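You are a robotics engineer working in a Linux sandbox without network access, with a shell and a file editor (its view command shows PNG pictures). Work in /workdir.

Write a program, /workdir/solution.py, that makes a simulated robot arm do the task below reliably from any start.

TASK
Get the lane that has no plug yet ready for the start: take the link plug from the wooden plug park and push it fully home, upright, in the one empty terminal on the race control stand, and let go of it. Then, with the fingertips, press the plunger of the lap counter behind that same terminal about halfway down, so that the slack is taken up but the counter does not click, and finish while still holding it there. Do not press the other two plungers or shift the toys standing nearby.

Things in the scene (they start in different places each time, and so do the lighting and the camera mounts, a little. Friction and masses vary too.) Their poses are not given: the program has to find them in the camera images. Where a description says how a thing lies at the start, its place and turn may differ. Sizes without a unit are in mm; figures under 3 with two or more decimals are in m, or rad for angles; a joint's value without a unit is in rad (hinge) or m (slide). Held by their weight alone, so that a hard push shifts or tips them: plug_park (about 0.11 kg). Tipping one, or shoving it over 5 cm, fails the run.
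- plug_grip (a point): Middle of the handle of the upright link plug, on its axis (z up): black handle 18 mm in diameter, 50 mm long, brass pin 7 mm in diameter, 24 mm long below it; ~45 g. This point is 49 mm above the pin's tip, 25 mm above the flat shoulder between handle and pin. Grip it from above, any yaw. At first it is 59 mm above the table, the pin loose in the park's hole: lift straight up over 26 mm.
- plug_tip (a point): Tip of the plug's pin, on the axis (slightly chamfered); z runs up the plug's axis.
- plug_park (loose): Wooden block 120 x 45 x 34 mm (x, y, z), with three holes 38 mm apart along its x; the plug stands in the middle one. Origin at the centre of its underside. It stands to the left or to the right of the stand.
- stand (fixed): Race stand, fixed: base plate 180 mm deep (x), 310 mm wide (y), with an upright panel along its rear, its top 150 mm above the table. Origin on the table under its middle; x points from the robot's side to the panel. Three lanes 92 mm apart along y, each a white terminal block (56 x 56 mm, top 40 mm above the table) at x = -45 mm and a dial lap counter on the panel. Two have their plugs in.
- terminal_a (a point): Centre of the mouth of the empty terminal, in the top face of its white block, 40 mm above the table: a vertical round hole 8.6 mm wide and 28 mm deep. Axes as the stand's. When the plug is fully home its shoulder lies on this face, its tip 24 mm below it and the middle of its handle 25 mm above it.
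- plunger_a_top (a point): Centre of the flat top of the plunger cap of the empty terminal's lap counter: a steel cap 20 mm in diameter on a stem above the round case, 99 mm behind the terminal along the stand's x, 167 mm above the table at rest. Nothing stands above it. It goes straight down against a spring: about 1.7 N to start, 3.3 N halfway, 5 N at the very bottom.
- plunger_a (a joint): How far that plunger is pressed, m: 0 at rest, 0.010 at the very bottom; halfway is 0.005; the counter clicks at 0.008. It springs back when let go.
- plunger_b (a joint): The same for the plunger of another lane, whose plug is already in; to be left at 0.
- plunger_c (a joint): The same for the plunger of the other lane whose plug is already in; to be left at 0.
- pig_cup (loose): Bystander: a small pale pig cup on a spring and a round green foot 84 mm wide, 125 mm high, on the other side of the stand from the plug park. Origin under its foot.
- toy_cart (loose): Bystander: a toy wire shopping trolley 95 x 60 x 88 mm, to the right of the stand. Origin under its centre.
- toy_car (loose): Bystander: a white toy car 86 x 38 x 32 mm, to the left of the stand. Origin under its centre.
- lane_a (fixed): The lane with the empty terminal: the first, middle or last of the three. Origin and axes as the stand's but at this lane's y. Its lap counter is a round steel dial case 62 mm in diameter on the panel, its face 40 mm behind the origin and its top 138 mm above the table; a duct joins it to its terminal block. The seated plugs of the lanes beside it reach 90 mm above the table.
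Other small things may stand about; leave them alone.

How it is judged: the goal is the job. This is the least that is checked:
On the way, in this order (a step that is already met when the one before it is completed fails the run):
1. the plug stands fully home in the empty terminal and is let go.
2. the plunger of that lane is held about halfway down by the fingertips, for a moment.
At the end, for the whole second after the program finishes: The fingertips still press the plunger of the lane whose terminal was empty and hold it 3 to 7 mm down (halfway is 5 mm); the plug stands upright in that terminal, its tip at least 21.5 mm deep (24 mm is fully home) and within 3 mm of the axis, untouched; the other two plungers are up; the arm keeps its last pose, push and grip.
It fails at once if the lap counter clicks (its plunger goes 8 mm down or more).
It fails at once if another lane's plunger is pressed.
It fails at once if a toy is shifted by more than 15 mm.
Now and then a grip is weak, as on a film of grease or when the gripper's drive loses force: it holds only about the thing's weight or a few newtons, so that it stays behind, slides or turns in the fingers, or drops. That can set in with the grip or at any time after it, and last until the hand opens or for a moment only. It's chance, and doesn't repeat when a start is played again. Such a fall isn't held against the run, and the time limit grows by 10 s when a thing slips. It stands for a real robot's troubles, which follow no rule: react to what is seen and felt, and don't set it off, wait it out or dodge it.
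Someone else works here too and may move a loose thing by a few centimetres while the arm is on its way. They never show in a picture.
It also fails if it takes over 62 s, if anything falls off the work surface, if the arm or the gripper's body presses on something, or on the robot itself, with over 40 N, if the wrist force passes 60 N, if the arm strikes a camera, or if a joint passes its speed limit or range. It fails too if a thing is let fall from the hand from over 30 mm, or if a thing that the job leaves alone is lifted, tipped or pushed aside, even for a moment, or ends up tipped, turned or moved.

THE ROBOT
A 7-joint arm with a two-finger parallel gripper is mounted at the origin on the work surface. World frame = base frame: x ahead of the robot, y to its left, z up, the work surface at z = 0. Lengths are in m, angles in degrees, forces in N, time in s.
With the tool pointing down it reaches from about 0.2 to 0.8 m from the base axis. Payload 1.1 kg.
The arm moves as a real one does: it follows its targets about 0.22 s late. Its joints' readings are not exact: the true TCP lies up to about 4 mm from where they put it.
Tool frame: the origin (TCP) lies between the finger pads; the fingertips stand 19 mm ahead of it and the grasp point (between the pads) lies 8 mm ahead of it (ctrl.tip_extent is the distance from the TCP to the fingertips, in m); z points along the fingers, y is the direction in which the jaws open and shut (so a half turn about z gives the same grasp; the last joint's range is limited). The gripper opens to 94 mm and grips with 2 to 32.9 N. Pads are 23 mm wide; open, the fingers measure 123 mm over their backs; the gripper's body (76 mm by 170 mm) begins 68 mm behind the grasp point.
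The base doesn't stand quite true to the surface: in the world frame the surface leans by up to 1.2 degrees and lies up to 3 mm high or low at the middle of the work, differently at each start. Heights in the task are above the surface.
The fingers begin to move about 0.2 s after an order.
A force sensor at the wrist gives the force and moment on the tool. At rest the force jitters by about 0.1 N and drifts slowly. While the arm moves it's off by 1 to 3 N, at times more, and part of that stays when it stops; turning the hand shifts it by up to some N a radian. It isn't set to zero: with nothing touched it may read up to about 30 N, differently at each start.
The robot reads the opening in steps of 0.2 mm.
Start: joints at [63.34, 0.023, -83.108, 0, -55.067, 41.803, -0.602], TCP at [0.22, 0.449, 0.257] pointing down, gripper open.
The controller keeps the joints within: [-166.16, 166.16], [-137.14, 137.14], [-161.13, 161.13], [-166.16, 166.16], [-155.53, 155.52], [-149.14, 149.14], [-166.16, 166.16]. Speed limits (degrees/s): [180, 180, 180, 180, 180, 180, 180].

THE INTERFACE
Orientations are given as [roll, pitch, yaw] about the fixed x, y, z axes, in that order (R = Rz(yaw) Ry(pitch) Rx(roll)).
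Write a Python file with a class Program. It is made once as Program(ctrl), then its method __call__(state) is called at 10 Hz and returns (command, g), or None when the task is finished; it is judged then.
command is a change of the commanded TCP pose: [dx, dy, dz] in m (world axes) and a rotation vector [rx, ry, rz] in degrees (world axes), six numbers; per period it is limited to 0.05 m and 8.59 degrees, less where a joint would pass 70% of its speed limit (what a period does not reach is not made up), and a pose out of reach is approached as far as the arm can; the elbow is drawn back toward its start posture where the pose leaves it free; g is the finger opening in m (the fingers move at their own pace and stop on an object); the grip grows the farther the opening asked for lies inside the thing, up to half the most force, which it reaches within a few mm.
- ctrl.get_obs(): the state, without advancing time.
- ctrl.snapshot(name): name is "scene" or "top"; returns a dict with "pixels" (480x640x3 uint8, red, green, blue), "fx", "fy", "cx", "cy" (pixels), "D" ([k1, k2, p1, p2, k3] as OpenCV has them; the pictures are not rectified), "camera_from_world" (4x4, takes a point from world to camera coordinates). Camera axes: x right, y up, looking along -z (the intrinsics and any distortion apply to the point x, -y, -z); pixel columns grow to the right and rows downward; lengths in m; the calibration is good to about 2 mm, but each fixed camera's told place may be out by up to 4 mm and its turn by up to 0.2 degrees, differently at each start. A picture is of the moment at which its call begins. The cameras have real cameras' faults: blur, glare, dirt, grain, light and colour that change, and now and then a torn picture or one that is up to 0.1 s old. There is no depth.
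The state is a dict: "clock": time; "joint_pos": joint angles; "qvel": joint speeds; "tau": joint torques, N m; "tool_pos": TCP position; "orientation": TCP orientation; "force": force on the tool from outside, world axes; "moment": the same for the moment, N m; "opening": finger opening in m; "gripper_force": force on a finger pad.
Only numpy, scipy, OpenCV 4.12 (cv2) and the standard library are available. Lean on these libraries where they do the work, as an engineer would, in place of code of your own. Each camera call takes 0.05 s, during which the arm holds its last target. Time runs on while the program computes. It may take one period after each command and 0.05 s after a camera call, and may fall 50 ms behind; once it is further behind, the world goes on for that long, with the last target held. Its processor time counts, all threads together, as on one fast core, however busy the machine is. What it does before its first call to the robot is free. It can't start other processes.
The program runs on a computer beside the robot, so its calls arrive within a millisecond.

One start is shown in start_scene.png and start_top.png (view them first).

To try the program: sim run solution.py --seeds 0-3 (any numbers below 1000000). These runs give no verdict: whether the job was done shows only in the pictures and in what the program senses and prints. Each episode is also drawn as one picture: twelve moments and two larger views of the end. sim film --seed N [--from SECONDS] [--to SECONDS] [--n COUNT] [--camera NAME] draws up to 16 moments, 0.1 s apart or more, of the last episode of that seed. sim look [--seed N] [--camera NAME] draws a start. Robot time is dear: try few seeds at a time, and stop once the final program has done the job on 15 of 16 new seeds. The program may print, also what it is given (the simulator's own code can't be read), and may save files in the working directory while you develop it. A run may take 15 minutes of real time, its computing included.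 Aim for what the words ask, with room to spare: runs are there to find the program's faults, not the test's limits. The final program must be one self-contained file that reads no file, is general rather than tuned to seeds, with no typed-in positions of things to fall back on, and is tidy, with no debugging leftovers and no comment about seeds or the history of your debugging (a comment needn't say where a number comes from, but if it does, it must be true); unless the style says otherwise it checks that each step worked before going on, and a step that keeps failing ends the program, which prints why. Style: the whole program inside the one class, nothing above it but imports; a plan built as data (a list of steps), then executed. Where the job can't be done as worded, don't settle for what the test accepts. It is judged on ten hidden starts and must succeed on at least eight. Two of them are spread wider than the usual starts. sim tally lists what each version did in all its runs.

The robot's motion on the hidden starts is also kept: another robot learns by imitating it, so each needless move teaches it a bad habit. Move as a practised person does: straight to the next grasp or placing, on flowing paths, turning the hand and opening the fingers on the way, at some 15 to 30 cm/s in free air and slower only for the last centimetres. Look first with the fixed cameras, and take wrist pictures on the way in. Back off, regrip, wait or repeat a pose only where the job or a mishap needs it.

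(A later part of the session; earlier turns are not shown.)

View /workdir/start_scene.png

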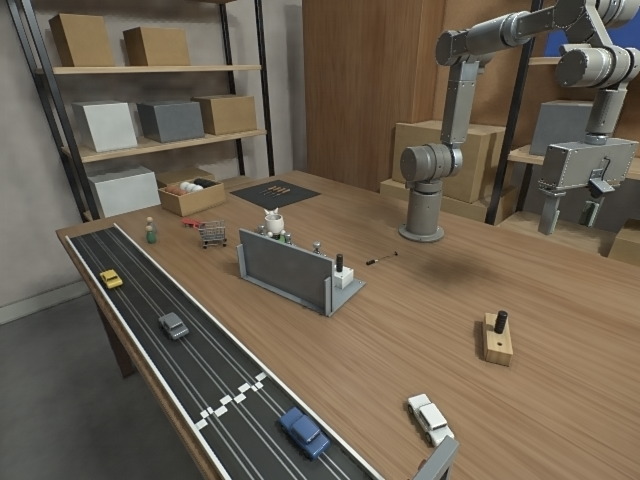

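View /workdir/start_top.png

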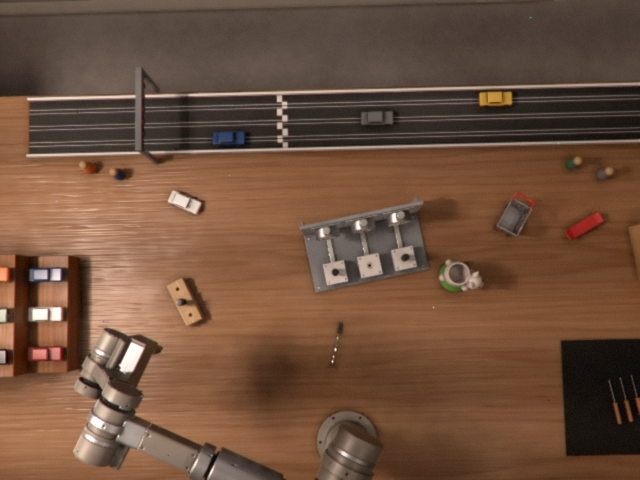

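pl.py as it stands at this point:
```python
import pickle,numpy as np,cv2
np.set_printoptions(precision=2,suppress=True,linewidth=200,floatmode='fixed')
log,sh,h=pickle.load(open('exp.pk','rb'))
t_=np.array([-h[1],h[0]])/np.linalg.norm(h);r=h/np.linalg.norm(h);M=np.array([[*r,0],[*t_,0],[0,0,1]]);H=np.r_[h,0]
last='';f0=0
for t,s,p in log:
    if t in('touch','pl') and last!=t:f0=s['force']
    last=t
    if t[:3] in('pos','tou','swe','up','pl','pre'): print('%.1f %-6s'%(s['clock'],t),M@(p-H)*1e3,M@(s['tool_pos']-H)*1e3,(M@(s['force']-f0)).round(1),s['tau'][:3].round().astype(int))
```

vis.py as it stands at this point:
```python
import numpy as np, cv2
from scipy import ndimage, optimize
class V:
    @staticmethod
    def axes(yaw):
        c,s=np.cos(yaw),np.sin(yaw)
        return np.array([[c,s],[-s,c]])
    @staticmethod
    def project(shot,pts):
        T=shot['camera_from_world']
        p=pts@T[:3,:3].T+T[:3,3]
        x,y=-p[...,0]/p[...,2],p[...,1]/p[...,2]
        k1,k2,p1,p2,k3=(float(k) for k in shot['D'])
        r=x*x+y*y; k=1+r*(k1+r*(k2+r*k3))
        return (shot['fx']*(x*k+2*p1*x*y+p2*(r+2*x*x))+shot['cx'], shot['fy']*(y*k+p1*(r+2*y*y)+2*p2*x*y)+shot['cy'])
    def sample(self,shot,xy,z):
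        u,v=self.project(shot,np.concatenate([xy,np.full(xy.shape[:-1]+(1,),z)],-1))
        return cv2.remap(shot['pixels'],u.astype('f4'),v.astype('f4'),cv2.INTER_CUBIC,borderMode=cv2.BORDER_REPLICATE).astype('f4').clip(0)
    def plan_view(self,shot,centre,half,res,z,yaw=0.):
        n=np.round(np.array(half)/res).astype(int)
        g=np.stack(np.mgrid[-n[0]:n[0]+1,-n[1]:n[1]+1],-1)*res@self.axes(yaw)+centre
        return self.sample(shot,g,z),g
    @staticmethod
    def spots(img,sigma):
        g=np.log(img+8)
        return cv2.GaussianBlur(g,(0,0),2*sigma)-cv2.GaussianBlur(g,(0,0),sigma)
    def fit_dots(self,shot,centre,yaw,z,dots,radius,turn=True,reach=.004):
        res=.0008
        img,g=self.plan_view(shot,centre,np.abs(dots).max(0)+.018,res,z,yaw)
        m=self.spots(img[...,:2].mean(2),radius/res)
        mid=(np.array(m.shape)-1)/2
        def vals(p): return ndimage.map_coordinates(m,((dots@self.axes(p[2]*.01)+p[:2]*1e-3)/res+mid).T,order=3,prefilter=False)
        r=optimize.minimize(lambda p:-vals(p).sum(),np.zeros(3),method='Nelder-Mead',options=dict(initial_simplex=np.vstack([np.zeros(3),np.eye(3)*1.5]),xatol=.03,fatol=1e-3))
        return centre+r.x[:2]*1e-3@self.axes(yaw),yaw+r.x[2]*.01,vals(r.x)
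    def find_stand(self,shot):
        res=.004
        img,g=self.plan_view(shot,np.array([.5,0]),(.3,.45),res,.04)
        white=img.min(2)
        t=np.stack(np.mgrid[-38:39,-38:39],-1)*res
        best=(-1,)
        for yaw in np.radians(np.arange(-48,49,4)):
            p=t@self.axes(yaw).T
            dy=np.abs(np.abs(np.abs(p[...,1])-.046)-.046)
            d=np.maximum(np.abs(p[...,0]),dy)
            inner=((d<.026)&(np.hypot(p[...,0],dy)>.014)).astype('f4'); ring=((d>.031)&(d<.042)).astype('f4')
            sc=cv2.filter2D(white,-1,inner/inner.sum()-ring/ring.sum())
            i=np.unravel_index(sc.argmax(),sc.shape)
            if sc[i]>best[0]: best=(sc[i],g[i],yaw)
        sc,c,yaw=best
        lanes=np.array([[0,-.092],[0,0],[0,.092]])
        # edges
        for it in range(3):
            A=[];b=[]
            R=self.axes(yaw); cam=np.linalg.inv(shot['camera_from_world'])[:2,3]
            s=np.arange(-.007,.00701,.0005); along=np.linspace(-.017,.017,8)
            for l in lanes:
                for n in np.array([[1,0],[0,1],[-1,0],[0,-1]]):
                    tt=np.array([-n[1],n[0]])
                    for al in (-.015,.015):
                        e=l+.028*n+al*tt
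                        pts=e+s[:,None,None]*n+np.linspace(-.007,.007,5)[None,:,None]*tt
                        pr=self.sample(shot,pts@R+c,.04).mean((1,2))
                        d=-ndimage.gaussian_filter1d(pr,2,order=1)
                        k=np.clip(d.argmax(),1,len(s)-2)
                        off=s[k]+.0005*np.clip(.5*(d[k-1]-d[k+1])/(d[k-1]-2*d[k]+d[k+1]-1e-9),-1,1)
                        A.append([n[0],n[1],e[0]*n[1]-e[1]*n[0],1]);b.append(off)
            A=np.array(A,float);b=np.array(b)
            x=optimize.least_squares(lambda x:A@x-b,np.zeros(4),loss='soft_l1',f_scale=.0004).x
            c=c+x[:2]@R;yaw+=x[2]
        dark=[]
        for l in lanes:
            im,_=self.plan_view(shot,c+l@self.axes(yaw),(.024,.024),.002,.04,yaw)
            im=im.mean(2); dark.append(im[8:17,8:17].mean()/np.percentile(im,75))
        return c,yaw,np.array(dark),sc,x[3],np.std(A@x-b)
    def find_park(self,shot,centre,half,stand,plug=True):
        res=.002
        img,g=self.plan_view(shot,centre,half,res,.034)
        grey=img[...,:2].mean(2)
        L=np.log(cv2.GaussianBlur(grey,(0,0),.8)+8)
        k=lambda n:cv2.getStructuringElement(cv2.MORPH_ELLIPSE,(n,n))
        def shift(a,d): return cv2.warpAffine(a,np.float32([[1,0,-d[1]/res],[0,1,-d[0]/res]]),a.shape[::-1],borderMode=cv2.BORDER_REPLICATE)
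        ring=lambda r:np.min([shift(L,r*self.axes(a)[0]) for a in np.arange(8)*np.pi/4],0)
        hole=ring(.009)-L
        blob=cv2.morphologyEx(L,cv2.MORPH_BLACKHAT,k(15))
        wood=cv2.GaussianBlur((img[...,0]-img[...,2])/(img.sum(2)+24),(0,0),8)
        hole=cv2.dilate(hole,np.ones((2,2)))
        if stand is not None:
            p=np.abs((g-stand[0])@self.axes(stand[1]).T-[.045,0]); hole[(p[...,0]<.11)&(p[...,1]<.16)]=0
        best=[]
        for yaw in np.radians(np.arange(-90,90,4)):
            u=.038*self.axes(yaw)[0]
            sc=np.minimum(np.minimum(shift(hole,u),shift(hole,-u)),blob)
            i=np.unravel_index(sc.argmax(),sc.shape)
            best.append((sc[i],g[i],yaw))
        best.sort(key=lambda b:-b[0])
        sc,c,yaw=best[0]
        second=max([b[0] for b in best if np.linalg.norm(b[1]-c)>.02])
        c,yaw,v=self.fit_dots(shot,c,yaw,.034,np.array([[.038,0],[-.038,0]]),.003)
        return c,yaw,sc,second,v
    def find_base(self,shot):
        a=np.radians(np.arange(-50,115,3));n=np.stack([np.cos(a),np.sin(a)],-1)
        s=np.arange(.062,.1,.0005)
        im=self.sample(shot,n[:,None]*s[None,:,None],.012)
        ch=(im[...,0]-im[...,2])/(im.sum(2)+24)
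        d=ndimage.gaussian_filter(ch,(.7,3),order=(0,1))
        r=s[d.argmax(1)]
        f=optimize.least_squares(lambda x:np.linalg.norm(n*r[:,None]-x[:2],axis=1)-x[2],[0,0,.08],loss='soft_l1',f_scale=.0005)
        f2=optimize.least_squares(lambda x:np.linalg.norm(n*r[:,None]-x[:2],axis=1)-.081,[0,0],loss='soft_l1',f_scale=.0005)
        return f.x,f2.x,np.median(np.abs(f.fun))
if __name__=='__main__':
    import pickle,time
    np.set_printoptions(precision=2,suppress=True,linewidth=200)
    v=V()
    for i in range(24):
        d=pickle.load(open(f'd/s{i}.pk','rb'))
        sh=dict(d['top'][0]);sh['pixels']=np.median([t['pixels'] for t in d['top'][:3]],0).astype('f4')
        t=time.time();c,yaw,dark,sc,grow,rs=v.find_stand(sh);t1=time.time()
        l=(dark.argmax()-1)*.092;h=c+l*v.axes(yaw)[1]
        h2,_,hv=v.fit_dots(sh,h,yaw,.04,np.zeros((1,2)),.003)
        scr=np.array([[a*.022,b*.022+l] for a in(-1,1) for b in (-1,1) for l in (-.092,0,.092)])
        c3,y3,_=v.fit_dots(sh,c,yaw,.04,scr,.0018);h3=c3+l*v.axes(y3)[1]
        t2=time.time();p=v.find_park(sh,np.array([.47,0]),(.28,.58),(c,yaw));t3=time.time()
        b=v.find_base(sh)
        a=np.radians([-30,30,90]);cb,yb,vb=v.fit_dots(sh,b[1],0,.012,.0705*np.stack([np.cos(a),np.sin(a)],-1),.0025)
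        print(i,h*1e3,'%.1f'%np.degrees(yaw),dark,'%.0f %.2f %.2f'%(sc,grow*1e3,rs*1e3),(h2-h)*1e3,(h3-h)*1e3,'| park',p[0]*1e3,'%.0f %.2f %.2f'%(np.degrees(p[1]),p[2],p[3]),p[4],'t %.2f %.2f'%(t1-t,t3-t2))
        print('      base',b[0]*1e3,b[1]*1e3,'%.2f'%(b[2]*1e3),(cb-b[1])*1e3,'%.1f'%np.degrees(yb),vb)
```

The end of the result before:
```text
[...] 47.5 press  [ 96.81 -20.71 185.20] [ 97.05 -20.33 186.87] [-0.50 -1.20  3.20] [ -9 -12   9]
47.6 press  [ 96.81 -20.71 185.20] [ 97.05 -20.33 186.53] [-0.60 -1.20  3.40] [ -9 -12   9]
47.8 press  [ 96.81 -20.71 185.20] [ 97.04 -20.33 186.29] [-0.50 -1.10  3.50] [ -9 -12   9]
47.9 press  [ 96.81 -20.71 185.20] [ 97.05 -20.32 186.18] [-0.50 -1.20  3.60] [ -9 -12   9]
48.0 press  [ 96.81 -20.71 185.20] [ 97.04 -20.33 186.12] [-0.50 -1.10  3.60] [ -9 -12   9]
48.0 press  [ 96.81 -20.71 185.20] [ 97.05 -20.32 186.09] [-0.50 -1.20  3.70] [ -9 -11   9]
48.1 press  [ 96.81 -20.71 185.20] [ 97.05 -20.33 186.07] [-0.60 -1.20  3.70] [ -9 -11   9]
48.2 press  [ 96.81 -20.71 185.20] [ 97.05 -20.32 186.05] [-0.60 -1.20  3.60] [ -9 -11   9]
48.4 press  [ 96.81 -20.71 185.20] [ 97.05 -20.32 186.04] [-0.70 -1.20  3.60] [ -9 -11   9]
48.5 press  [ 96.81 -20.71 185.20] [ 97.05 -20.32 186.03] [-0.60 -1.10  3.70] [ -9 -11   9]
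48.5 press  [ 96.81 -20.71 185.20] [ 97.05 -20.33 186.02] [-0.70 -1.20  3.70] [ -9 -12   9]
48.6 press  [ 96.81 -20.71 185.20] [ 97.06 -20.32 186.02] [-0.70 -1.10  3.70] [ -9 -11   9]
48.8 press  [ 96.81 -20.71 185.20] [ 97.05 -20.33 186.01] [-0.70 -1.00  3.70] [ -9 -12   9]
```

```bash
cd /workdir; cat > solution.py <<'E'
import cv2
import numpy as np
from scipy import ndimage, optimize
from scipy.spatial.transform import Rotation


class Program:
    PERIOD = 0.1
    UP = np.array([0.0, 0.0, 1.0])
    LANES = np.array([[0.0, -0.092], [0.0, 0.0], [0.0, 0.092]])
    TERMINAL_TOP = 0.040
    PARK_TOP = 0.034
    PIN = 0.024
    PLUNGER_BEHIND = 0.099
    PLUNGER_TOP = 0.167
    GRIP_HEIGHT = 0.072
    FLANGE_RADIUS = 0.0795

    def __init__(self, ctrl):
        cv2.setNumThreads(1)
        self.ctrl = ctrl
        self.plan = [
            ("survey", self.survey, "survey"),
            ("pick", self.pick, None),
            ("carry", self.carry, None),
            ("insert", self.insert, None),
            ("release", self.release, None),
            ("press", self.press, None),
        ]
        self.runner = self.execute()

    def __call__(self, state):
        self.state = state
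        return next(self.runner, None)

    def note(self, *a):
        pass

    def execute(self):
        self.target = self.pos.copy()
        self.turn = Rotation.from_euler("xyz", self.state["orientation"], degrees=True)
        self.opening = self.state["opening"]
        self.speed = 0.0
        self.bias = np.zeros(3)
        self.camera_shift = np.zeros(2)
        for self.step, action, fallback in self.plan:
            trouble = yield from action()
            if trouble:
                print(self.step, trouble)
                return

    @property
    def pos(self):
        return self.state["tool_pos"]

    @property
    def force(self):
        return self.state["force"]

    # ---- steps
    def survey(self):
        shot = self.look("top", 3)
        self.camera_shift = self.find_flange(shot)
        shot = self.shifted(shot)
        self.stand = self.find_stand(shot)
        if self.stand is None:
            return "no stand"
        centre, yaw = self.stand
        bright = [self.mouth_brightness(shot, centre + lane @ self.axes(yaw)) for lane in self.LANES]
        self.terminal = centre + self.LANES[np.argmax(bright)] @ self.axes(yaw)
        self.park = self.find_park(shot, np.array([0.47, 0.0]), (0.28, 0.58))
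        if self.park is None:
            return "no park"
        self.note('survey', self.camera_shift, self.stand, self.terminal, self.park)
        yield from ()

    def pick(self):
        xy = self.park[0]
        turn = Rotation.from_euler("xyz", [np.pi, 0, np.pi + self.stand[1]])
        self.opening = 0.07
        route = [[*xy, self.target[2]], [*xy, self.GRIP_HEIGHT]]
        for _ in self.glide(route, turn, rounding=0.11, braking=0.25):
            self.note('frame')
            yield _
        yield from self.settle(0.004)
        self.opening = 0.0
        for _ in range(15):
            yield self.send()
            if self.state["gripper_force"] > 1.5:
                break
        yield self.send()
        self.bias = self.pos - self.target
        self.grasp_at = self.pos.copy()
        self.note('grasp', self.pos, self.bias, self.state['opening'])
        if not self.holding():
            return "missed"

    def holding(self):
        return 0.014 < self.state["opening"] < 0.022

    def carry(self):
        self.mouth = np.array([*self.terminal, self.grasp_at[2] + self.TERMINAL_TOP - self.PARK_TOP + self.PIN])
        goal = self.mouth - self.bias
        high = self.grasp_at[2] + 0.11
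        yield from self.glide([self.target + 0.028 * self.UP], push=0.12, end_speed=0.1)
        route = [[*self.target[:2], high], [*goal[:2], high], goal + 0.016 * self.UP]
        for c in self.glide(route, rounding=0.06, end_speed=0.012, braking=0.25):
            yield c
            if not self.holding():
                return "lost"
        self.note('parklook')

    def insert(self):
        aim = self.mouth[:2].copy()
        grid = np.stack(np.mgrid[-24:25, -24:25], -1) * 0.0005
        odds = np.exp(-0.5 * (np.linalg.norm(grid, axis=-1) / 0.002) ** 2) + 0.02 * np.exp(-0.5 * (np.linalg.norm(grid, axis=-1) / 0.005) ** 2)
        face = None
        for attempt in range(14):
            zero = self.force.copy()
            recent = []
            while True:
                recent.append(self.force)
                if len(recent) >= 3:
                    zero = np.median(recent[-6:-1], 0)
                if self.force[2] - zero[2] > 2.0 and len(recent) > 3:
                    break
                if self.pos[2] < self.mouth[2] - 0.04:
                    return "no stop"
                yield self.send(self.target - 0.0012 * self.UP)
            touch = self.pos.copy()
            self.note('touch', (touch - self.mouth) * 1e3, self.force - zero)
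            stall = 0
            deepest = touch[2]
            while stall < 5:
                f = self.force - zero
                step = np.zeros(3)
                side = np.linalg.norm(f[:2])
                if side > 0.5 + 0.16 * f[2]:
                    step[:2] = f[:2] / side * min(0.0006, 0.00025 * side)
                lead = self.pos[2] - self.bias[2] - self.target[2]
                step[2] = -np.clip((9 - f[2]) * 0.0002, -0.001, 0.0015)
                if f[2] > 2 and lead > 0.003:
                    step[2] = lead - 0.003
                yield self.send(self.target + step)
                if self.pos[2] < deepest - 0.0003 or f[2] < 4:
                    stall, deepest = 0, self.pos[2]
                else:
                    stall += 1
                if self.pos[2] < self.mouth[2] - 0.04:
                    return "no stop"
            self.note('stop', (self.pos - self.mouth) * 1e3, self.force - zero)
            if self.pos[2] < (self.mouth[2] if face is None else face) - 0.013:
                return
            face = self.pos[2]
            odds *= 1 - 0.95 / (1 + (np.linalg.norm(grid + self.mouth[:2] - touch[:2], axis=-1) / 0.0023) ** 8)
            best = ndimage.gaussian_filter(odds, 2.6)
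            aim = self.mouth[:2] + grid[np.unravel_index(best.argmax(), best.shape)]
            self.note('aim', (aim - self.mouth[:2]) * 1e3)
            top = face + 0.011 - self.bias[2]
            yield self.send([*self.target[:2], top - 0.002])
            yield self.send([*self.target[:2], top])
            yield self.send([*(aim - self.bias[:2]), top])
            yield self.send()
            yield self.send()
            yield self.send(self.target - 0.004 * self.UP)
        return "hole not found"

    def release(self):
        self.seat = self.pos.copy()
        self.opening = 0.045
        for _ in range(10):
            yield self.send([*self.target[:2], self.seat[2] - self.bias[2]])
            if self.state["opening"] > 0.024:
                return
        return "did not open"

    def press(self):
        cap = (self.terminal + self.seat[:2]) / 2 + self.PLUNGER_BEHIND * self.axes(self.stand[1])[0]
        rest = self.PLUNGER_TOP + self.ctrl.tip_extent
        high = rest + 0.04
        route = [[*self.target[:2], high], [*cap, high], [*cap, rest + 0.012]]
        for c in self.glide(route, rounding=0.05, end_speed=0.01, braking=0.25, speed=0.2):
            if self.pos[2] > self.seat[2] + 0.045:
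                self.opening = 0.0
            yield c
        recent = []
        while True:
            recent.append(self.force[2])
            if len(recent) > 5 and self.pos[2] < rest + 0.012:
                zero = np.median(recent[-6:-1])
                if self.force[2] - zero > 1.0:
                    break
            if self.pos[2] < rest - 0.014:
                return "no plunger"
            last = self.pos[2]
            yield self.send(self.target - 0.0009 * self.UP)
        top = (last + self.pos[2]) / 2
        self.note('cap', (top - rest) * 1e3, self.force[2] - zero)
        yield self.send([*self.target[:2], top - 0.005 - self.bias[2]])
        for _ in range(12):
            yield self.send()
        self.note('held', (top - self.pos[2]) * 1e3, self.force[2] - zero)

    # ---- motion
    def send(self, target=None, turn=None):
        target = self.target if target is None else np.array(target, float)
        turn = self.turn if turn is None else turn
        command = np.r_[target - self.target, (turn * self.turn.inv()).as_rotvec(degrees=True)]
        self.speed = np.linalg.norm(command[:3]) / self.PERIOD
        self.target, self.turn = target, turn
        return command, self.opening

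    def settle(self, within):
        for _ in range(10):
            if np.linalg.norm(self.pos - self.bias - self.target) < within:
                return
            yield self.send()

    def glide(self, route, turn=None, speed=0.28, end_speed=0.0, rounding=0.05, push=0.6, braking=0.4):
        corners = np.array([self.target, *route], float)
        path = [corners[:1]]
        t = np.linspace(0, 1, 16)[:, None]
        for i in range(1, len(corners) - 1):
            ends = []
            for j in (i - 1, i + 1):
                leg = corners[j] - corners[i]
                share = 1.0 if j in (0, len(corners) - 1) else 0.5
                ends.append(leg * min(share, rounding / (np.linalg.norm(leg) + 1e-9)))
            path.append(corners[i] + (1 - t) ** 2 * ends[0] + t ** 2 * ends[1])
        path = np.vstack(path + [corners[-1:]])
        along = np.r_[0, np.cumsum(np.linalg.norm(np.diff(path, axis=0), axis=1))]
        first = self.turn
        swing = np.zeros(3) if turn is None else (turn * first.inv()).as_rotvec()
        turned_by = max(along[-1] - 0.08, along[-1] / 2)
        speed = min(speed, turned_by * 0.8 / (np.linalg.norm(swing) + 1e-6))
        done, v = 0.0, self.speed
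        while done < along[-1]:
            dt = self.PERIOD
            slowing = np.sqrt(end_speed ** 2 + 2 * braking * (along[-1] - done) + (braking * dt / 2) ** 2) - braking * dt / 2
            v = min(speed, v + push * dt, max(slowing, 0.008))
            done = min(done + v * dt, along[-1])
            u = min(done / turned_by, 1.0)
            yield self.send([np.interp(done, along, c) for c in path.T], Rotation.from_rotvec(swing * u * u * (3 - 2 * u)) * first)

    # ---- vision
    def look(self, camera, frames=1):
        shots = [self.ctrl.snapshot(camera) for _ in range(frames)]
        shot = dict(shots[0])
        if frames == 3:
            a, b, c = (s["pixels"] for s in shots)
            shot["pixels"] = np.maximum(np.minimum(a, b), np.minimum(np.maximum(a, b), c))
        shot["pixels"] = shot["pixels"].astype("f4")
        return self.shifted(shot) if camera == "top" else shot

    def shifted(self, shot):
        return dict(shot, shift=self.camera_shift)

    @staticmethod
    def axes(yaw):
        c, s = np.cos(yaw), np.sin(yaw)
        return np.array([[c, s], [-s, c]])

    @staticmethod
    def sample(shot, xy, z):
        pose = shot["camera_from_world"]
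        p = (xy + shot.get("shift", 0.0)) @ pose[:3, :2].T + np.multiply.outer(z, pose[:3, 2]) + pose[:3, 3]
        x, y = -p[..., 0] / p[..., 2], p[..., 1] / p[..., 2]
        k1, k2, p1, p2, k3 = shot["D"]
        r = x * x + y * y
        k = 1 + r * (k1 + r * (k2 + r * k3))
        u = shot["fx"] * (x * k + 2 * p1 * x * y + p2 * (r + 2 * x * x)) + shot["cx"]
        v = shot["fy"] * (y * k + p1 * (r + 2 * y * y) + 2 * p2 * x * y) + shot["cy"]
        return cv2.remap(shot["pixels"], u.astype("f4"), v.astype("f4"), cv2.INTER_CUBIC,
                         borderMode=cv2.BORDER_REPLICATE).clip(0)

    def plan_view(self, shot, centre, half, res, z, yaw=0.0):
        n, m = np.round(np.array(half) / res).astype(int)
        grid = np.stack(np.mgrid[-n:n + 1, -m:m + 1], -1) * res @ self.axes(yaw) + centre
        return self.sample(shot, grid, z), grid

    def find_flange(self, shot):
        res = 0.001
        view, _ = self.plan_view(shot, np.zeros(2), (0.1, 0.1), res, 0.012)
        woody = (view[..., 0] - view[..., 2]) / (view.sum(2) + 24)
        slopes = [ndimage.gaussian_filter(woody, 1.5, order=o) for o in ((1, 0), (0, 1))]
        angles = np.radians(np.arange(-50, 115, 3))
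        outward = np.array([np.cos(angles), np.sin(angles)])

        def misfit(mm):
            rim = (outward * self.FLANGE_RADIUS + 0.1 + mm[:, None] * 1e-3) / res
            slope = sum(n * ndimage.map_coordinates(s, rim, order=1) for n, s in zip(outward, slopes))
            return -np.sqrt(slope.clip(0)).mean()

        return optimize.brute(misfit, [slice(-12, 13, 2)] * 2) * 1e-3

    def find_stand(self, shot):
        res = 0.004
        view, grid = self.plan_view(shot, np.array([0.5, 0.0]), (0.3, 0.45), res, self.TERMINAL_TOP)
        white = view.min(2)
        cells = np.stack(np.mgrid[-38:39, -38:39], -1) * res
        found = []
        for yaw in np.radians(np.arange(-48, 49, 4)):
            x, y = np.moveaxis(cells @ self.axes(yaw).T, -1, 0)
            y = np.abs(y[..., None] - self.LANES[:, 1]).min(-1)
            out = np.maximum(np.abs(x), y)
            face = (out < 0.026) & (np.hypot(x, y) > 0.014)
            border = (out > 0.031) & (out < 0.042)
            score = cv2.filter2D(white, -1, (face / face.sum() - border / border.sum()).astype("f4"))
            best = np.unravel_index(score.argmax(), score.shape)
            found.append((score[best], grid[best], yaw))
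        _, centre, yaw = max(found, key=lambda f: f[0])
        normals = np.array([[1, 0], [0, 1], [-1, 0], [0, -1]] * 6, float)
        tangents = normals @ self.axes(np.pi / 2)
        edges = (np.repeat(self.LANES, 8, 0) + 0.028 * normals
                 + np.tile(np.repeat([-0.015, 0.015], 4), 3)[:, None] * tangents)
        across = np.arange(-0.007, 0.00701, 0.00025)
        strips = edges[:, None] + across[:, None] * normals[:, None]
        model = np.c_[normals, edges[:, 0] * normals[:, 1] - edges[:, 1] * normals[:, 0], np.ones(len(edges))]
        for _ in range(3):
            profiles = sum(self.sample(shot, (strips + d * tangents[:, None]) @ self.axes(yaw) + centre, self.TERMINAL_TOP).mean(2)
                           for d in np.linspace(-0.007, 0.007, 5))
            offsets = across[ndimage.gaussian_filter1d(profiles, 4, order=1).argmin(1)]
            fit = optimize.least_squares(lambda p: model @ p - offsets, np.zeros(4), loss="soft_l1", f_scale=0.0004)
            centre, yaw = centre + fit.x[:2] @ self.axes(yaw), yaw + fit.x[2]
        return (centre, yaw) if np.median(np.abs(fit.fun)) < 0.001 else None

    def mouth_brightness(self, shot, xy):
        view = self.plan_view(shot, xy, (0.024, 0.024), 0.002, self.TERMINAL_TOP, self.stand[1])[0].mean(2)
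        return view[8:17, 8:17].mean() / np.percentile(view, 75)

    def find_park(self, shot, centre, half):
        res = 0.002
        view, grid = self.plan_view(shot, centre, half, res, self.PARK_TOP)
        shade = np.log(cv2.GaussianBlur(view[..., :2].mean(2), (0, 0), 0.8) + 8)

        def seen_at(image, offset):
            move = np.float32([[1, 0, -offset[1] / res], [0, 1, -offset[0] / res]])
            return cv2.warpAffine(image, move, image.shape[::-1], borderMode=cv2.BORDER_REPLICATE)

        hole = np.min([seen_at(shade, 0.009 * self.axes(a)[0]) for a in np.arange(8) * np.pi / 4], 0) - shade
        hole = ndimage.maximum_filter(hole, 3)
        on_stand = np.abs((grid - self.stand[0]) @ self.axes(self.stand[1]).T - [0.045, 0]) < [0.1, 0.16]
        hole[on_stand.all(-1)] = 0
        middle = cv2.morphologyEx(shade, cv2.MORPH_BLACKHAT, cv2.getStructuringElement(cv2.MORPH_ELLIPSE, (15, 15)))
        found = []
        for yaw in np.radians(np.arange(-90, 90, 4)):
            arm = 0.038 * self.axes(yaw)[0]
            score = np.minimum(np.minimum(seen_at(hole, arm), seen_at(hole, -arm)), middle)
            score = cv2.blur(score, (3, 3))
            best = np.unravel_index(score.argmax(), score.shape)
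            found.append((score[best], grid[best], yaw))
        score, centre, yaw = max(found, key=lambda f: f[0])
        if score < 0.17:
            return None
        holes = []
        for side in (1, -1):
            view, grid = self.plan_view(shot, centre + side * 0.038 * self.axes(yaw)[0], (0.016, 0.016), 0.0005, self.PARK_TOP, yaw)
            spot = ndimage.gaussian_laplace(np.log(view[..., :2].mean(2) + 8), 6)[22:-22, 22:-22]
            row, column = np.unravel_index(spot.argmax(), spot.shape)
            holes.append(grid[row + 22, column + 22])
        span = holes[0] - holes[1]
        if abs(np.linalg.norm(span) - 0.076) > 0.003:
            return None
        return np.mean(holes, 0), np.arctan2(span[1], span[0])
E
cat > mk.py <<'E'
import sys
extra=open(sys.argv[1]).read() if len(sys.argv)>1 else ''
open('dev.py','w').write(open('solution.py').read()+'''
import pickle,time
np.set_printoptions(precision=2,suppress=True,linewidth=200)
Base=Program
class Program(Base):
    def __init__(s,c):
        Base.__init__(s,c);s.log=[];s.frames=[];s.notes=[];s.n=0;s.name='runs/%d.pk'%(time.time()*1e3)
    def note(s,*a):
        if a[0]=='frame':
            s.n+=1
            if s.n%3==0: s.frames.append((s.state,s.ctrl.snapshot('top'),s.ctrl.snapshot('scene')))
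            return
        if a[0]=='parklook':
            p=s.find_park(s.look('top'),s.park[0],(.1,.1));a=(a[0],None if p is None else (p[0]-s.park[0])*1e3)
        if a[0]=='survey': a=(a[0],a[1]*1e3,np.degrees(a[2][1]).round(1),a[3]*1e3,a[4][0]*1e3)
        if a[0]=='grasp': a=(a[0],a[1]*1e3,a[2]*1e3,round(a[3]*1e3,1))
        s.notes.append(a);print('%.1f'%s.state['clock'],*a)
    def __call__(s,st):
        r=Base.__call__(s,st)
        s.log.append((s.step,st,s.target.copy(),s.opening))
        if r is None or 61.5<st['clock']<61.7: pickle.dump((s.log,s.frames,s.notes),open(s.name,'wb'));print(s.name)
        return r
'''+extra)
E
mkdir -p runs; python3 mk.py; cat > tv.py <<'E'
import pickle,numpy as np,time
from solution import Program
np.set_printoptions(precision=1,suppress=True,linewidth=200)
for i in range(24):
    d=pickle.load(open(f'd/s{i}.pk','rb'))
    class C:
        k=0
        def snapshot(s,n): s.k+=1;return d[n][s.k%4]
    p=Program(C());p.camera_shift=np.zeros(2);t=time.time();r=list(p.survey())
    print(i,p.camera_shift*1e3,p.terminal*1e3,p.park[0]*1e3,(p.park[0]-p.stand[0])@p.axes(p.stand[1]).T*1e3,'%.2f'%(time.time()-t))
E
python3 tv.py;  sim run dev.py --seeds 0-3
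```

```text
0 [4.8 3.8] [512.3 -17.9] [451.3 278.4] [-130.4  364.9] 0.22
1 [-1.2  8.1] [522.6  55.7] [419.8 257.8] [-55.  219.9] 0.19
2 [7.9 1.2] [585.2  47.8] [ 503.7 -315.3] [  -5.1 -280.1] 0.19
3 [ 2.5 -2.7] [554.5 -40.3] [480.2 418.5] [-55.3 369.4] 0.19
4 [-2.3  1.9] [472.4 -58.3] [390.4 298.8] [-155.5  331.7] 0.18
5 [1.9 2.8] [551.1 138.2] [ 337.8 -358.8] [-155.8 -425.9] 0.19
6 [-1.3 -4.5] [538.7 162.9] [ 479.8 -269.2] [ -33.5 -342.9] 0.18
7 [ 1.5 -2.5] [524.1 -27.4] [466.9 419.2] [-117.5  342.6] 0.18
8 [1.8 0.7] [496.7 166.6] [ 508.6 -434.4] [ -74.2 -504.5] 0.19
9 [6.7 2.9] [568.2 -14.2] [510.7 215.2] [-25.9 235.1] 0.19
10 [0.9 2.5] [585.8  24.5] [ 322.1 -322.7] [-197.6 -296.7] 0.19
11 [-4.  -0.7] [ 434.2 -194.3] [443.8 429.5] [-134.1  517.3] 0.19
12 [4.  4.3] [555.2  92.6] [382.6 381.2] [-216.8  257.1] 0.19
13 [4.5 1.3] [514.4  -1.1] [ 462.4 -423.2] [  -1.1 -425.3] 0.19
14 [-0.5  2.7] [472.3 100.6] [ 348.8 -261.2] [-187.  -241.4] 0.19
15 [-0.1  3.1] [440.  208.7] [ 322.8 -280.2] [  -4.3 -410.7] 0.19
16 [-0.2 -3. ] [529.3  56.1] [ 453.5 -301.7] [ -48.5 -362.5] 0.19
17 [-3.5  5.5] [ 564.3 -124.7] [ 374.8 -409.1] [-169.8 -388.5] 0.19
18 [3.1 3.1] [ 539.8 -119.3] [ 359.6 -344.7] [-129.3 -349.9] 0.19
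19 [4.9 3.4] [407.5 148.2] [ 386.4 -305.6] [  77.  -447.7] 0.22
20 [ 0.5 -3.5] [533.7 133.2] [ 509.9 -429.2] [ -32.3 -470. ] 0.21
21 [1.  8.6] [502.3   7.9] [502.  406.2] [-81.8 297.9] 0.21
22 [-0.5  0.2] [532.1  43.7] [ 436.6 -281.1] [-119.7 -224.7] 0.20
23 [ 1.1 -0. ] [550.7 -20.2] [554.7 328.6] [-64.2 250.9] 0.21
seed 0: ran (16.77 s, 0.17 s of it while the program computed)
  peaks (forces smoothed over 0.04 s; joint_speed as a share of its limit): {'wrist_N': 19.58, 'joint_speed': 0.23}
  printed:
    0.0 survey [4.84 3.78] -13.9 [512.2  -17.84] [451.34 278.36]
    4.5 grasp [451.59 278.72  72.92] [0.25 0.36 0.92] 17.5
    7.3 parklook [-2.  0.]
    9.0 touch [ 0.27 -0.07 -0.5 ] [-0.14 -0.66  2.63]
    11.0 stop [  2.21  -0.15 -22.11] [-3.42 -0.11 17.82]
    14.2 cap 4.539086680599103 1.719073382605531
    15.5 held 5.083198845032527 3.015954765763487
    runs/1799216714363.pk
seed 1: ran (16.85 s, 0.15 s of it while the program computed)
  peaks (forces smoothed over 0.04 s; joint_speed as a share of its limit): {'wrist_N': 12.08, 'joint_speed': 0.19}
  printed:
    0.0 survey [-1.19  8.14] 12.9 [522.56  55.64] [419.56 257.77]
    4.0 grasp [419.9  258.03  72.9 ] [0.34 0.26 0.9 ] 17.5
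    6.6 parklook [-1.76 -0.26]
    8.6 touch [ 0.21  0.15 -3.93] [-0.12 -0.16  3.  ]
    10.6 stop [  1.88  -1.26 -25.54] [-2.31 -0.19 12.34]
    14.2 cap -0.05657313157317323 1.968962416255017
    15.6 held 5.089638462097589 3.161313185412323
    runs/1799216714266.pk
seed 2: ran (19.35 s, 0.15 s of it while the program computed)
  peaks (forces smoothed over 0.04 s; joint_speed as a share of its limit): {'wrist_N': 10.07, 'joint_speed': 0.22}
  printed:
    0.0 survey [7.71 1.27] -11.9 [585.33  47.77] [ 503.67 -315.28]
    6.5 grasp [ 503.98 -315.18   73.01] [0.3  0.1  1.01] 17.5
    9.6 parklook [-1.8   2.52]
    12.8 touch [ -0.04  -0.06 -18.8 ] [-0.1  -0.05  2.97]
    13.3 stop [  1.46   0.04 -18.91] [-2.06 -0.5  10.27]
    16.8 cap 2.789785970004316 1.856539270992192
    18.1 held 5.240400962334579 3.3280608961686027
    runs/1799216714296.pk
seed 3: ran (17.54 s, 0.14 s of it while the program computed)
  peaks (forces smoothed over 0.04 s; joint_speed as a share of its limit): {'wrist_N': 20.93, 'joint_speed': 0.24}
  printed:
    0.0 survey [ 2.35 -2.73] 2.4 [554.69 -40.29] [480.19 418.46]
    4.0 grasp [480.55 419.03  73.01] [0.36 0.56 1.01] 17.5
    7.4 parklook [-1.44  0.04]
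    11.1 touch [ -0.01  -0.24 -25.54] [-0.86 -0.19  5.93]
    11.6 stop [  0.54  -0.3  -25.68] [-3.76 -0.29 18.59]
    14.9 cap 3.6056670307983985 1.7483593137272326
    16.2 held 5.1042608719096 3.2211973756500787
    runs/1799216714249.pk
seed 0 drawn, picture: /workdir/pics/film_32_0.png
seed 1 drawn, picture: /workdir/pics/film_32_1.png
seed 2 drawn, picture: /workdir/pics/film_32_2.png
seed 3 drawn, picture: /workdir/pics/film_32_3.png
4 run
```

View /workdir/pics/film_32_2.png

```bash
cd /workdir; cat > pl.py <<'E'
import pickle,numpy as np,sys
np.set_printoptions(precision=1,suppress=True,linewidth=200,floatmode='fixed')
log,fr,notes=pickle.load(open(sys.argv[1],'rb'));a,b=map(float,sys.argv[2:4]);f0=None
for t,s,p,o in log:
    if a<=s['clock']<=b:
        if f0 is None:f0=s['force']
        print('%.1f %-6s'%(s['clock'],t),p*1e3,s['tool_pos']*1e3,s['force']-f0,'%.0f %.1f %.1f'%(o*1e3,s['opening']*1e3,s['gripper_force']))
E
python3 pl.py runs/1799216714363.pk 3.5 11.6;echo; python3 pl.py runs/1799216714296.pk 11.5 13.8
```

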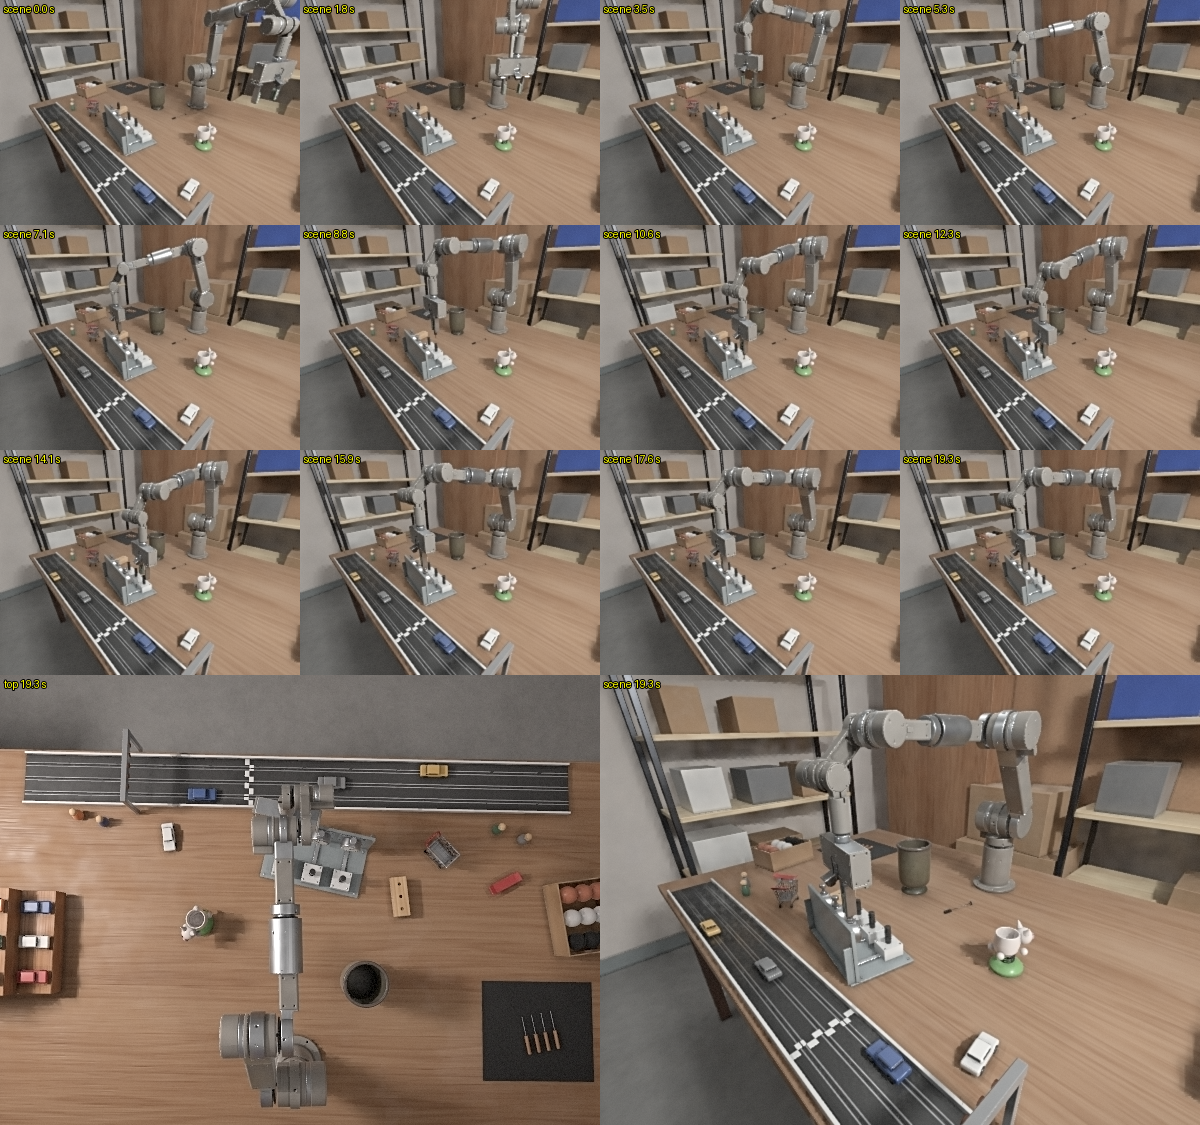

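```text
3.5 pick   [451.3 278.4  73.7] [451.1 278.5  90.2] [0.0 0.0 0.0] 70 69.9 0.0
3.6 pick   [451.3 278.4  72.0] [451.7 278.8  85.4] [-0.4 -0.3  0.1] 70 69.9 0.0
3.7 pick   [451.3 278.4  72.0] [451.7 278.9  80.4] [-0.4 -0.3  0.5] 70 69.9 0.0
3.8 pick   [451.3 278.4  72.0] [451.5 278.7  76.4] [ 0.3 -0.2  0.5] 70 69.9 0.0
3.9 pick   [451.3 278.4  72.0] [451.4 278.7  74.3] [-0.1 -0.2  0.2] 0 69.9 0.0
4.0 pick   [451.3 278.4  72.0] [451.6 278.7  73.5] [-0.4 -0.0  0.7] 0 69.9 0.0
4.1 pick   [451.3 278.4  72.0] [451.6 278.8  73.2] [-0.1 -0.3  0.7] 0 69.9 0.0
4.2 pick   [451.3 278.4  72.0] [451.6 278.8  73.1] [-0.1 -0.2  0.8] 0 57.5 0.0
4.3 pick   [451.3 278.4  72.0] [451.6 278.8  73.0] [-0.1 -0.1  0.6] 0 38.0 0.0
4.4 pick   [451.3 278.4  72.0] [451.6 278.7  72.9] [-0.9  0.0  0.6] 0 17.7 4.1
4.5 carry  [451.3 278.4  73.2] [451.6 278.7  72.9] [-0.2 -0.3  0.6] 0 17.5 16.5
4.6 carry  [451.3 278.4  75.6] [451.6 278.7  72.9] [-0.2 -0.4  0.6] 0 17.5 16.4
4.7 carry  [451.3 278.4  79.2] [451.6 278.7  72.9] [-0.2 -0.2  0.7] 0 17.5 16.5
4.8 carry  [451.3 278.4  84.0] [451.6 278.7  72.9] [-0.2 -0.3  0.7] 0 17.5 16.4
4.9 carry  [451.3 278.4  90.0] [451.0 278.4  72.9] [ 0.2 -0.1  0.8] 0 17.5 16.4
5.0 carry  [451.3 278.4  97.2] [449.1 277.2  73.4] [ 0.1 -0.6 -0.9] 0 17.5 16.4
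5.1 carry  [451.3 278.4 100.0] [448.7 277.0  78.9] [-0.9 -0.3 -0.8] 0 17.7 12.3
5.2 carry  [451.3 278.4 108.8] [450.2 277.9  87.5] [ 0.5 -1.2  0.1] 0 17.9 5.3
5.3 carry  [451.3 278.3 123.6] [451.2 278.4  94.7] [ 0.0 -0.5 -0.9] 0 17.5 16.4
5.4 carry  [451.8 276.1 144.2] [451.2 278.5 101.2] [-0.4  0.2 -1.2] 0 17.5 16.4
5.5 carry  [454.3 263.9 167.6] [451.1 278.4 110.9] [-0.8 -0.9  0.3] 0 17.5 16.4
5.6 carry  [459.2 240.0 180.7] [451.5 277.7 125.6] [-0.7  0.7 -0.3] 0 17.5 16.4
5.7 carry  [464.7 212.8 182.9] [453.1 272.9 144.8] [-0.0 -0.8  0.8] 0 17.5 16.4
5.8 carry  [470.3 185.3 182.9] [456.7 260.5 163.6] [-0.1 -0.4  0.9] 0 17.5 16.4
5.9 carry  [476.0 157.9 182.9] [461.5 240.6 176.4] [ 0.1 -0.4  1.0] 0 17.5 16.4
6.0 carry  [481.6 130.5 182.9] [469.2 217.5 185.9] [0.1 0.4 1.3] 0 17.5 16.4
6.1 carry  [487.2 103.0 182.9] [475.1 191.3 189.5] [-0.5  0.4  0.4] 0 17.5 16.4
6.2 carry  [492.7  76.0 182.9] [479.8 163.9 190.2] [-0.6 -1.9  0.8] 0 17.5 16.4
6.3 carry  [497.7  51.4 182.9] [485.2 136.5 190.4] [-1.4 -1.2  1.0] 0 17.5 16.4
6.4 carry  [502.2  29.3 182.2] [490.8 109.1 190.5] [-1.5  0.2 -0.8] 0 17.5 16.4
6.5 carry  [506.1  10.3 177.3] [495.9  82.6 190.6] [-1.5 -1.4 -0.7] 0 17.5 16.4
6.6 carry  [509.0  -3.9 167.4] [499.4  57.7 190.6] [-0.3 -0.1 -0.0] 0 17.5 16.4
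6.7 carry  [510.7 -12.2 155.0] [501.3  35.2 189.1] [ 0.4 -1.2  1.3] 0 17.5 16.4
6.8 carry  [511.5 -16.1 143.1] [505.3  16.3 184.7] [ 0.1 -1.0 -0.0] 0 17.5 16.4
6.9 carry  [511.8 -17.7 133.1] [510.8   1.8 178.1] [-0.9 -0.5  1.6] 0 17.5 16.4
7.0 carry  [511.9 -18.1 125.5] [512.7  -7.9 164.7] [-0.2 -0.7  0.7] 0 17.5 16.4
7.1 carry  [511.9 -18.2 120.4] [512.1 -13.4 149.8] [-0.5  0.1  0.4] 0 17.5 16.4
7.2 carry  [511.9 -18.2 118.0] [511.8 -16.1 138.0] [-0.4  0.2 -0.3] 0 17.5 16.4
7.3 insert [511.9 -18.2 116.8] [511.9 -17.3 129.5] [ 0.1 -0.0 -0.1] 0 17.5 16.4
7.5 insert [511.9 -18.2 115.6] [511.9 -17.9 122.2] [-0.4 -0.0 -0.1] 0 17.5 16.4
7.6 insert [511.9 -18.2 114.4] [512.2 -18.0 120.0] [-0.0 -0.1 -0.1] 0 17.5 16.4
7.7 insert [511.9 -18.2 113.2] [512.3 -18.1 118.4] [-0.3 -0.1 -0.3] 0 17.5 16.4
7.8 insert [511.9 -18.2 112.0] [512.3 -18.1 117.0] [-0.2 -0.1  0.1] 0 17.5 16.4
7.9 insert [511.9 -18.2 110.8] [512.2 -18.2 115.6] [-0.0 -0.2  0.3] 0 17.5 16.4
8.0 insert [511.9 -18.2 109.6] [512.2 -18.2 114.3] [-0.2 -0.2  0.1] 0 17.5 16.4
8.1 insert [511.9 -18.2 108.4] [512.2 -18.2 113.1] [-0.3  0.0  0.1] 0 17.5 16.4
8.2 insert [511.9 -18.2 107.2] [512.2 -18.2 111.8] [-0.4 -0.2  0.2] 0 17.5 16.4
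8.3 insert [511.9 -18.2 106.0] [512.2 -18.2 110.6] [-0.1 -0.2  0.1] 0 17.5 16.4
8.4 insert [511.9 -18.2 104.8] [512.2 -18.2 109.4] [-0.3 -0.6  0.1] 0 17.5 16.4
8.5 insert [511.9 -18.2 103.6] [512.2 -18.2 108.2] [-0.4 -0.3  0.2] 0 17.5 16.4
8.6 insert [511.9 -18.2 102.4] [512.2 -18.2 107.0] [ 0.0 -0.3 -0.1] 0 17.5 16.4
8.7 insert [511.9 -18.2 101.2] [512.1 -18.2 105.8] [-0.2 -0.6 -0.1] 0 17.5 16.4
8.8 insert [511.9 -18.2 100.0] [512.1 -18.2 104.6] [ 0.2 -0.2 -0.0] 0 17.5 16.4
8.9 insert [511.9 -18.2  98.8] [512.2 -18.2 103.4] [-0.2 -0.1  0.0] 0 17.5 16.4
9.0 insert [511.9 -18.2  97.5] [512.5 -17.9 102.4] [-0.3 -0.9  2.6] 0 17.5 16.5
9.1 insert [511.9 -18.2  96.0] [512.7 -17.9 101.3] [ 0.2 -0.3  0.5] 0 17.5 16.4
9.2 insert [512.2 -18.1  94.5] [512.7 -17.9  99.9] [0.8 0.0 0.6] 0 17.5 16.4
9.3 insert [512.5 -18.0  93.0] [512.7 -17.9  98.6] [1.1 0.1 0.9] 0 17.5 16.4
9.4 insert [512.8 -17.9  91.5] [512.7 -17.9  97.2] [1.1 0.2 0.8] 0 17.5 16.5
9.5 insert [513.1 -17.9  90.0] [512.7 -17.9  95.6] [ 0.9 -0.1  0.9] 0 17.5 16.5
9.6 insert [513.4 -17.8  88.5] [512.8 -17.9  94.1] [ 1.0 -0.0  0.8] 0 17.5 16.5
9.7 insert [513.6 -17.8  87.0] [512.9 -17.9  92.5] [ 0.6 -0.2  0.9] 0 17.5 16.5
9.8 insert [513.7 -17.7  85.5] [513.0 -17.9  90.9] [0.3 0.2 0.6] 0 17.5 16.5
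9.9 insert [513.7 -17.7  84.0] [513.1 -17.9  89.3] [ 0.1 -0.1  0.3] 0 17.5 16.4
10.0 insert [513.7 -17.7  82.5] [513.2 -17.9  87.8] [-0.5 -0.0 -0.0] 0 17.5 16.4
10.1 insert [513.7 -17.7  81.0] [513.3 -17.9  86.3] [-0.1  0.0  0.0] 0 17.5 16.4
10.2 insert [513.7 -17.7  79.5] [513.4 -17.9  84.8] [-0.4  0.2  0.1] 0 17.5 16.4
10.3 insert [513.7 -17.7  78.0] [513.6 -17.9  83.4] [-0.4 -0.3 -0.1] 0 17.5 16.4
10.4 insert [513.7 -17.7  76.5] [513.7 -18.0  82.0] [-0.2 -0.5  0.0] 0 17.5 16.4
10.5 insert [513.7 -17.7  77.0] [513.8 -18.0  80.9] [-1.3 -0.1  8.2] 0 17.5 16.4
10.6 insert [513.1 -17.8  77.5] [514.4 -18.0  80.9] [-2.9 -0.6 11.5] 0 17.5 16.4
10.7 insert [512.5 -17.8  78.3] [514.4 -18.0  80.9] [-3.1 -0.4 12.7] 0 17.5 16.4
10.8 insert [511.9 -17.8  79.1] [514.5 -18.0  80.9] [-3.7 -0.4 13.1] 0 17.5 16.4
10.9 insert [511.3 -17.9  80.1] [514.5 -18.0  80.8] [-3.7 -0.5 15.3] 0 17.5 16.4
11.0 release [511.3 -17.9  79.9] [514.4 -18.0  80.8] [-3.6 -0.4 17.8] 45 17.5 16.4
11.1 release [511.3 -17.9  79.9] [514.4 -18.0  80.8] [-3.5 -0.4 19.4] 45 17.5 16.4
11.2 release [511.3 -17.9  79.9] [514.4 -18.0  80.8] [-3.6 -0.4 19.6] 45 17.5 16.5
11.3 press  [511.3 -17.9  85.9] [512.3 -17.9  78.1] [-0.5 -0.4  0.6] 45 30.1 0.0
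11.4 press  [511.3 -17.9  97.9] [511.4 -17.8  77.3] [-0.4 -0.3  0.5] 45 42.8 0.0
11.5 press  [511.3 -17.9 115.9] [511.4 -17.8  78.8] [ 0.3 -0.4 -0.3] 45 44.8 0.0
11.6 press  [511.3 -17.9 135.9] [507.8 -17.7  83.5] [-0.9 -0.1 -0.3] 45 45.0 0.0

11.6 insert [585.0  47.7  94.0] [585.3  47.7  98.6] [0.0 0.0 0.0] 0 17.5 16.4
11.7 insert [585.0  47.7  92.8] [585.3  47.7  97.4] [-0.1 -0.1 -0.2] 0 17.5 16.4
11.8 insert [585.0  47.7  91.6] [585.3  47.7  96.2] [ 0.2  0.1 -0.0] 0 17.5 16.4
11.8 insert [585.0  47.7  90.4] [585.3  47.7  95.0] [ 0.2 -0.3  0.1] 0 17.5 16.4
11.9 insert [585.0  47.7  89.2] [585.3  47.7  93.8] [ 0.0 -0.0  0.4] 0 17.5 16.4
12.1 insert [585.0  47.7  88.0] [585.3  47.7  92.6] [ 0.1 -0.1 -0.1] 0 17.5 16.4
12.2 insert [585.0  47.7  86.8] [585.3  47.7  91.4] [ 0.1  0.2 -0.2] 0 17.5 16.4
12.2 insert [585.0  47.7  85.6] [585.3  47.7  90.2] [ 0.3 -0.1 -0.3] 0 17.5 16.4
12.3 insert [585.0  47.7  84.4] [585.3  47.7  89.0] [ 0.1 -0.0 -0.0] 0 17.5 16.4
12.4 insert [585.0  47.7  83.2] [585.3  47.7  87.8] [ 0.1 -0.1 -0.1] 0 17.5 16.4
12.6 insert [585.0  47.7  82.0] [585.3  47.7  86.6] [ 0.1 -0.3 -0.3] 0 17.5 16.4
12.7 insert [585.0  47.7  80.8] [585.3  47.7  85.4] [-0.1 -0.1  0.0] 0 17.5 16.4
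12.8 insert [585.0  47.7  79.6] [585.3  47.7  84.2] [-0.0 -0.1  2.8] 0 17.5 16.4
12.8 insert [585.0  47.7  80.1] [585.8  47.7  84.2] [-1.1  0.1  6.3] 0 17.5 16.4
12.9 insert [585.0  47.7  80.3] [586.5  47.8  84.1] [-1.5 -0.7  9.7] 0 17.5 16.4
13.1 insert [585.0  47.7  80.6] [586.8  47.8  84.1] [-1.8 -0.4 10.2] 0 17.5 16.4
13.2 insert [585.0  47.7  80.9] [586.8  47.8  84.1] [-1.8 -0.5 10.2] 0 17.5 16.4
13.2 insert [585.0  47.7  81.2] [586.8  47.8  84.1] [-2.0 -0.4 10.4] 0 17.5 16.4
13.3 release [585.0  47.7  83.1] [586.8  47.8  84.1] [-2.0 -0.6 10.1] 45 17.5 16.4
13.4 release [585.0  47.7  83.1] [586.8  47.8  84.1] [-2.0 -0.6 10.2] 45 17.5 16.4
13.6 release [585.0  47.7  83.1] [586.8  47.8  84.1] [-1.9 -0.6 10.1] 45 17.5 16.4
13.7 press  [585.0  47.7  89.1] [586.3  47.8  83.4] [0.3 0.1 0.2] 45 30.1 0.0
13.8 press  [585.0  47.7 101.1] [586.3  47.8  83.4] [0.0 0.1 0.3] 45 42.8 0.0
```

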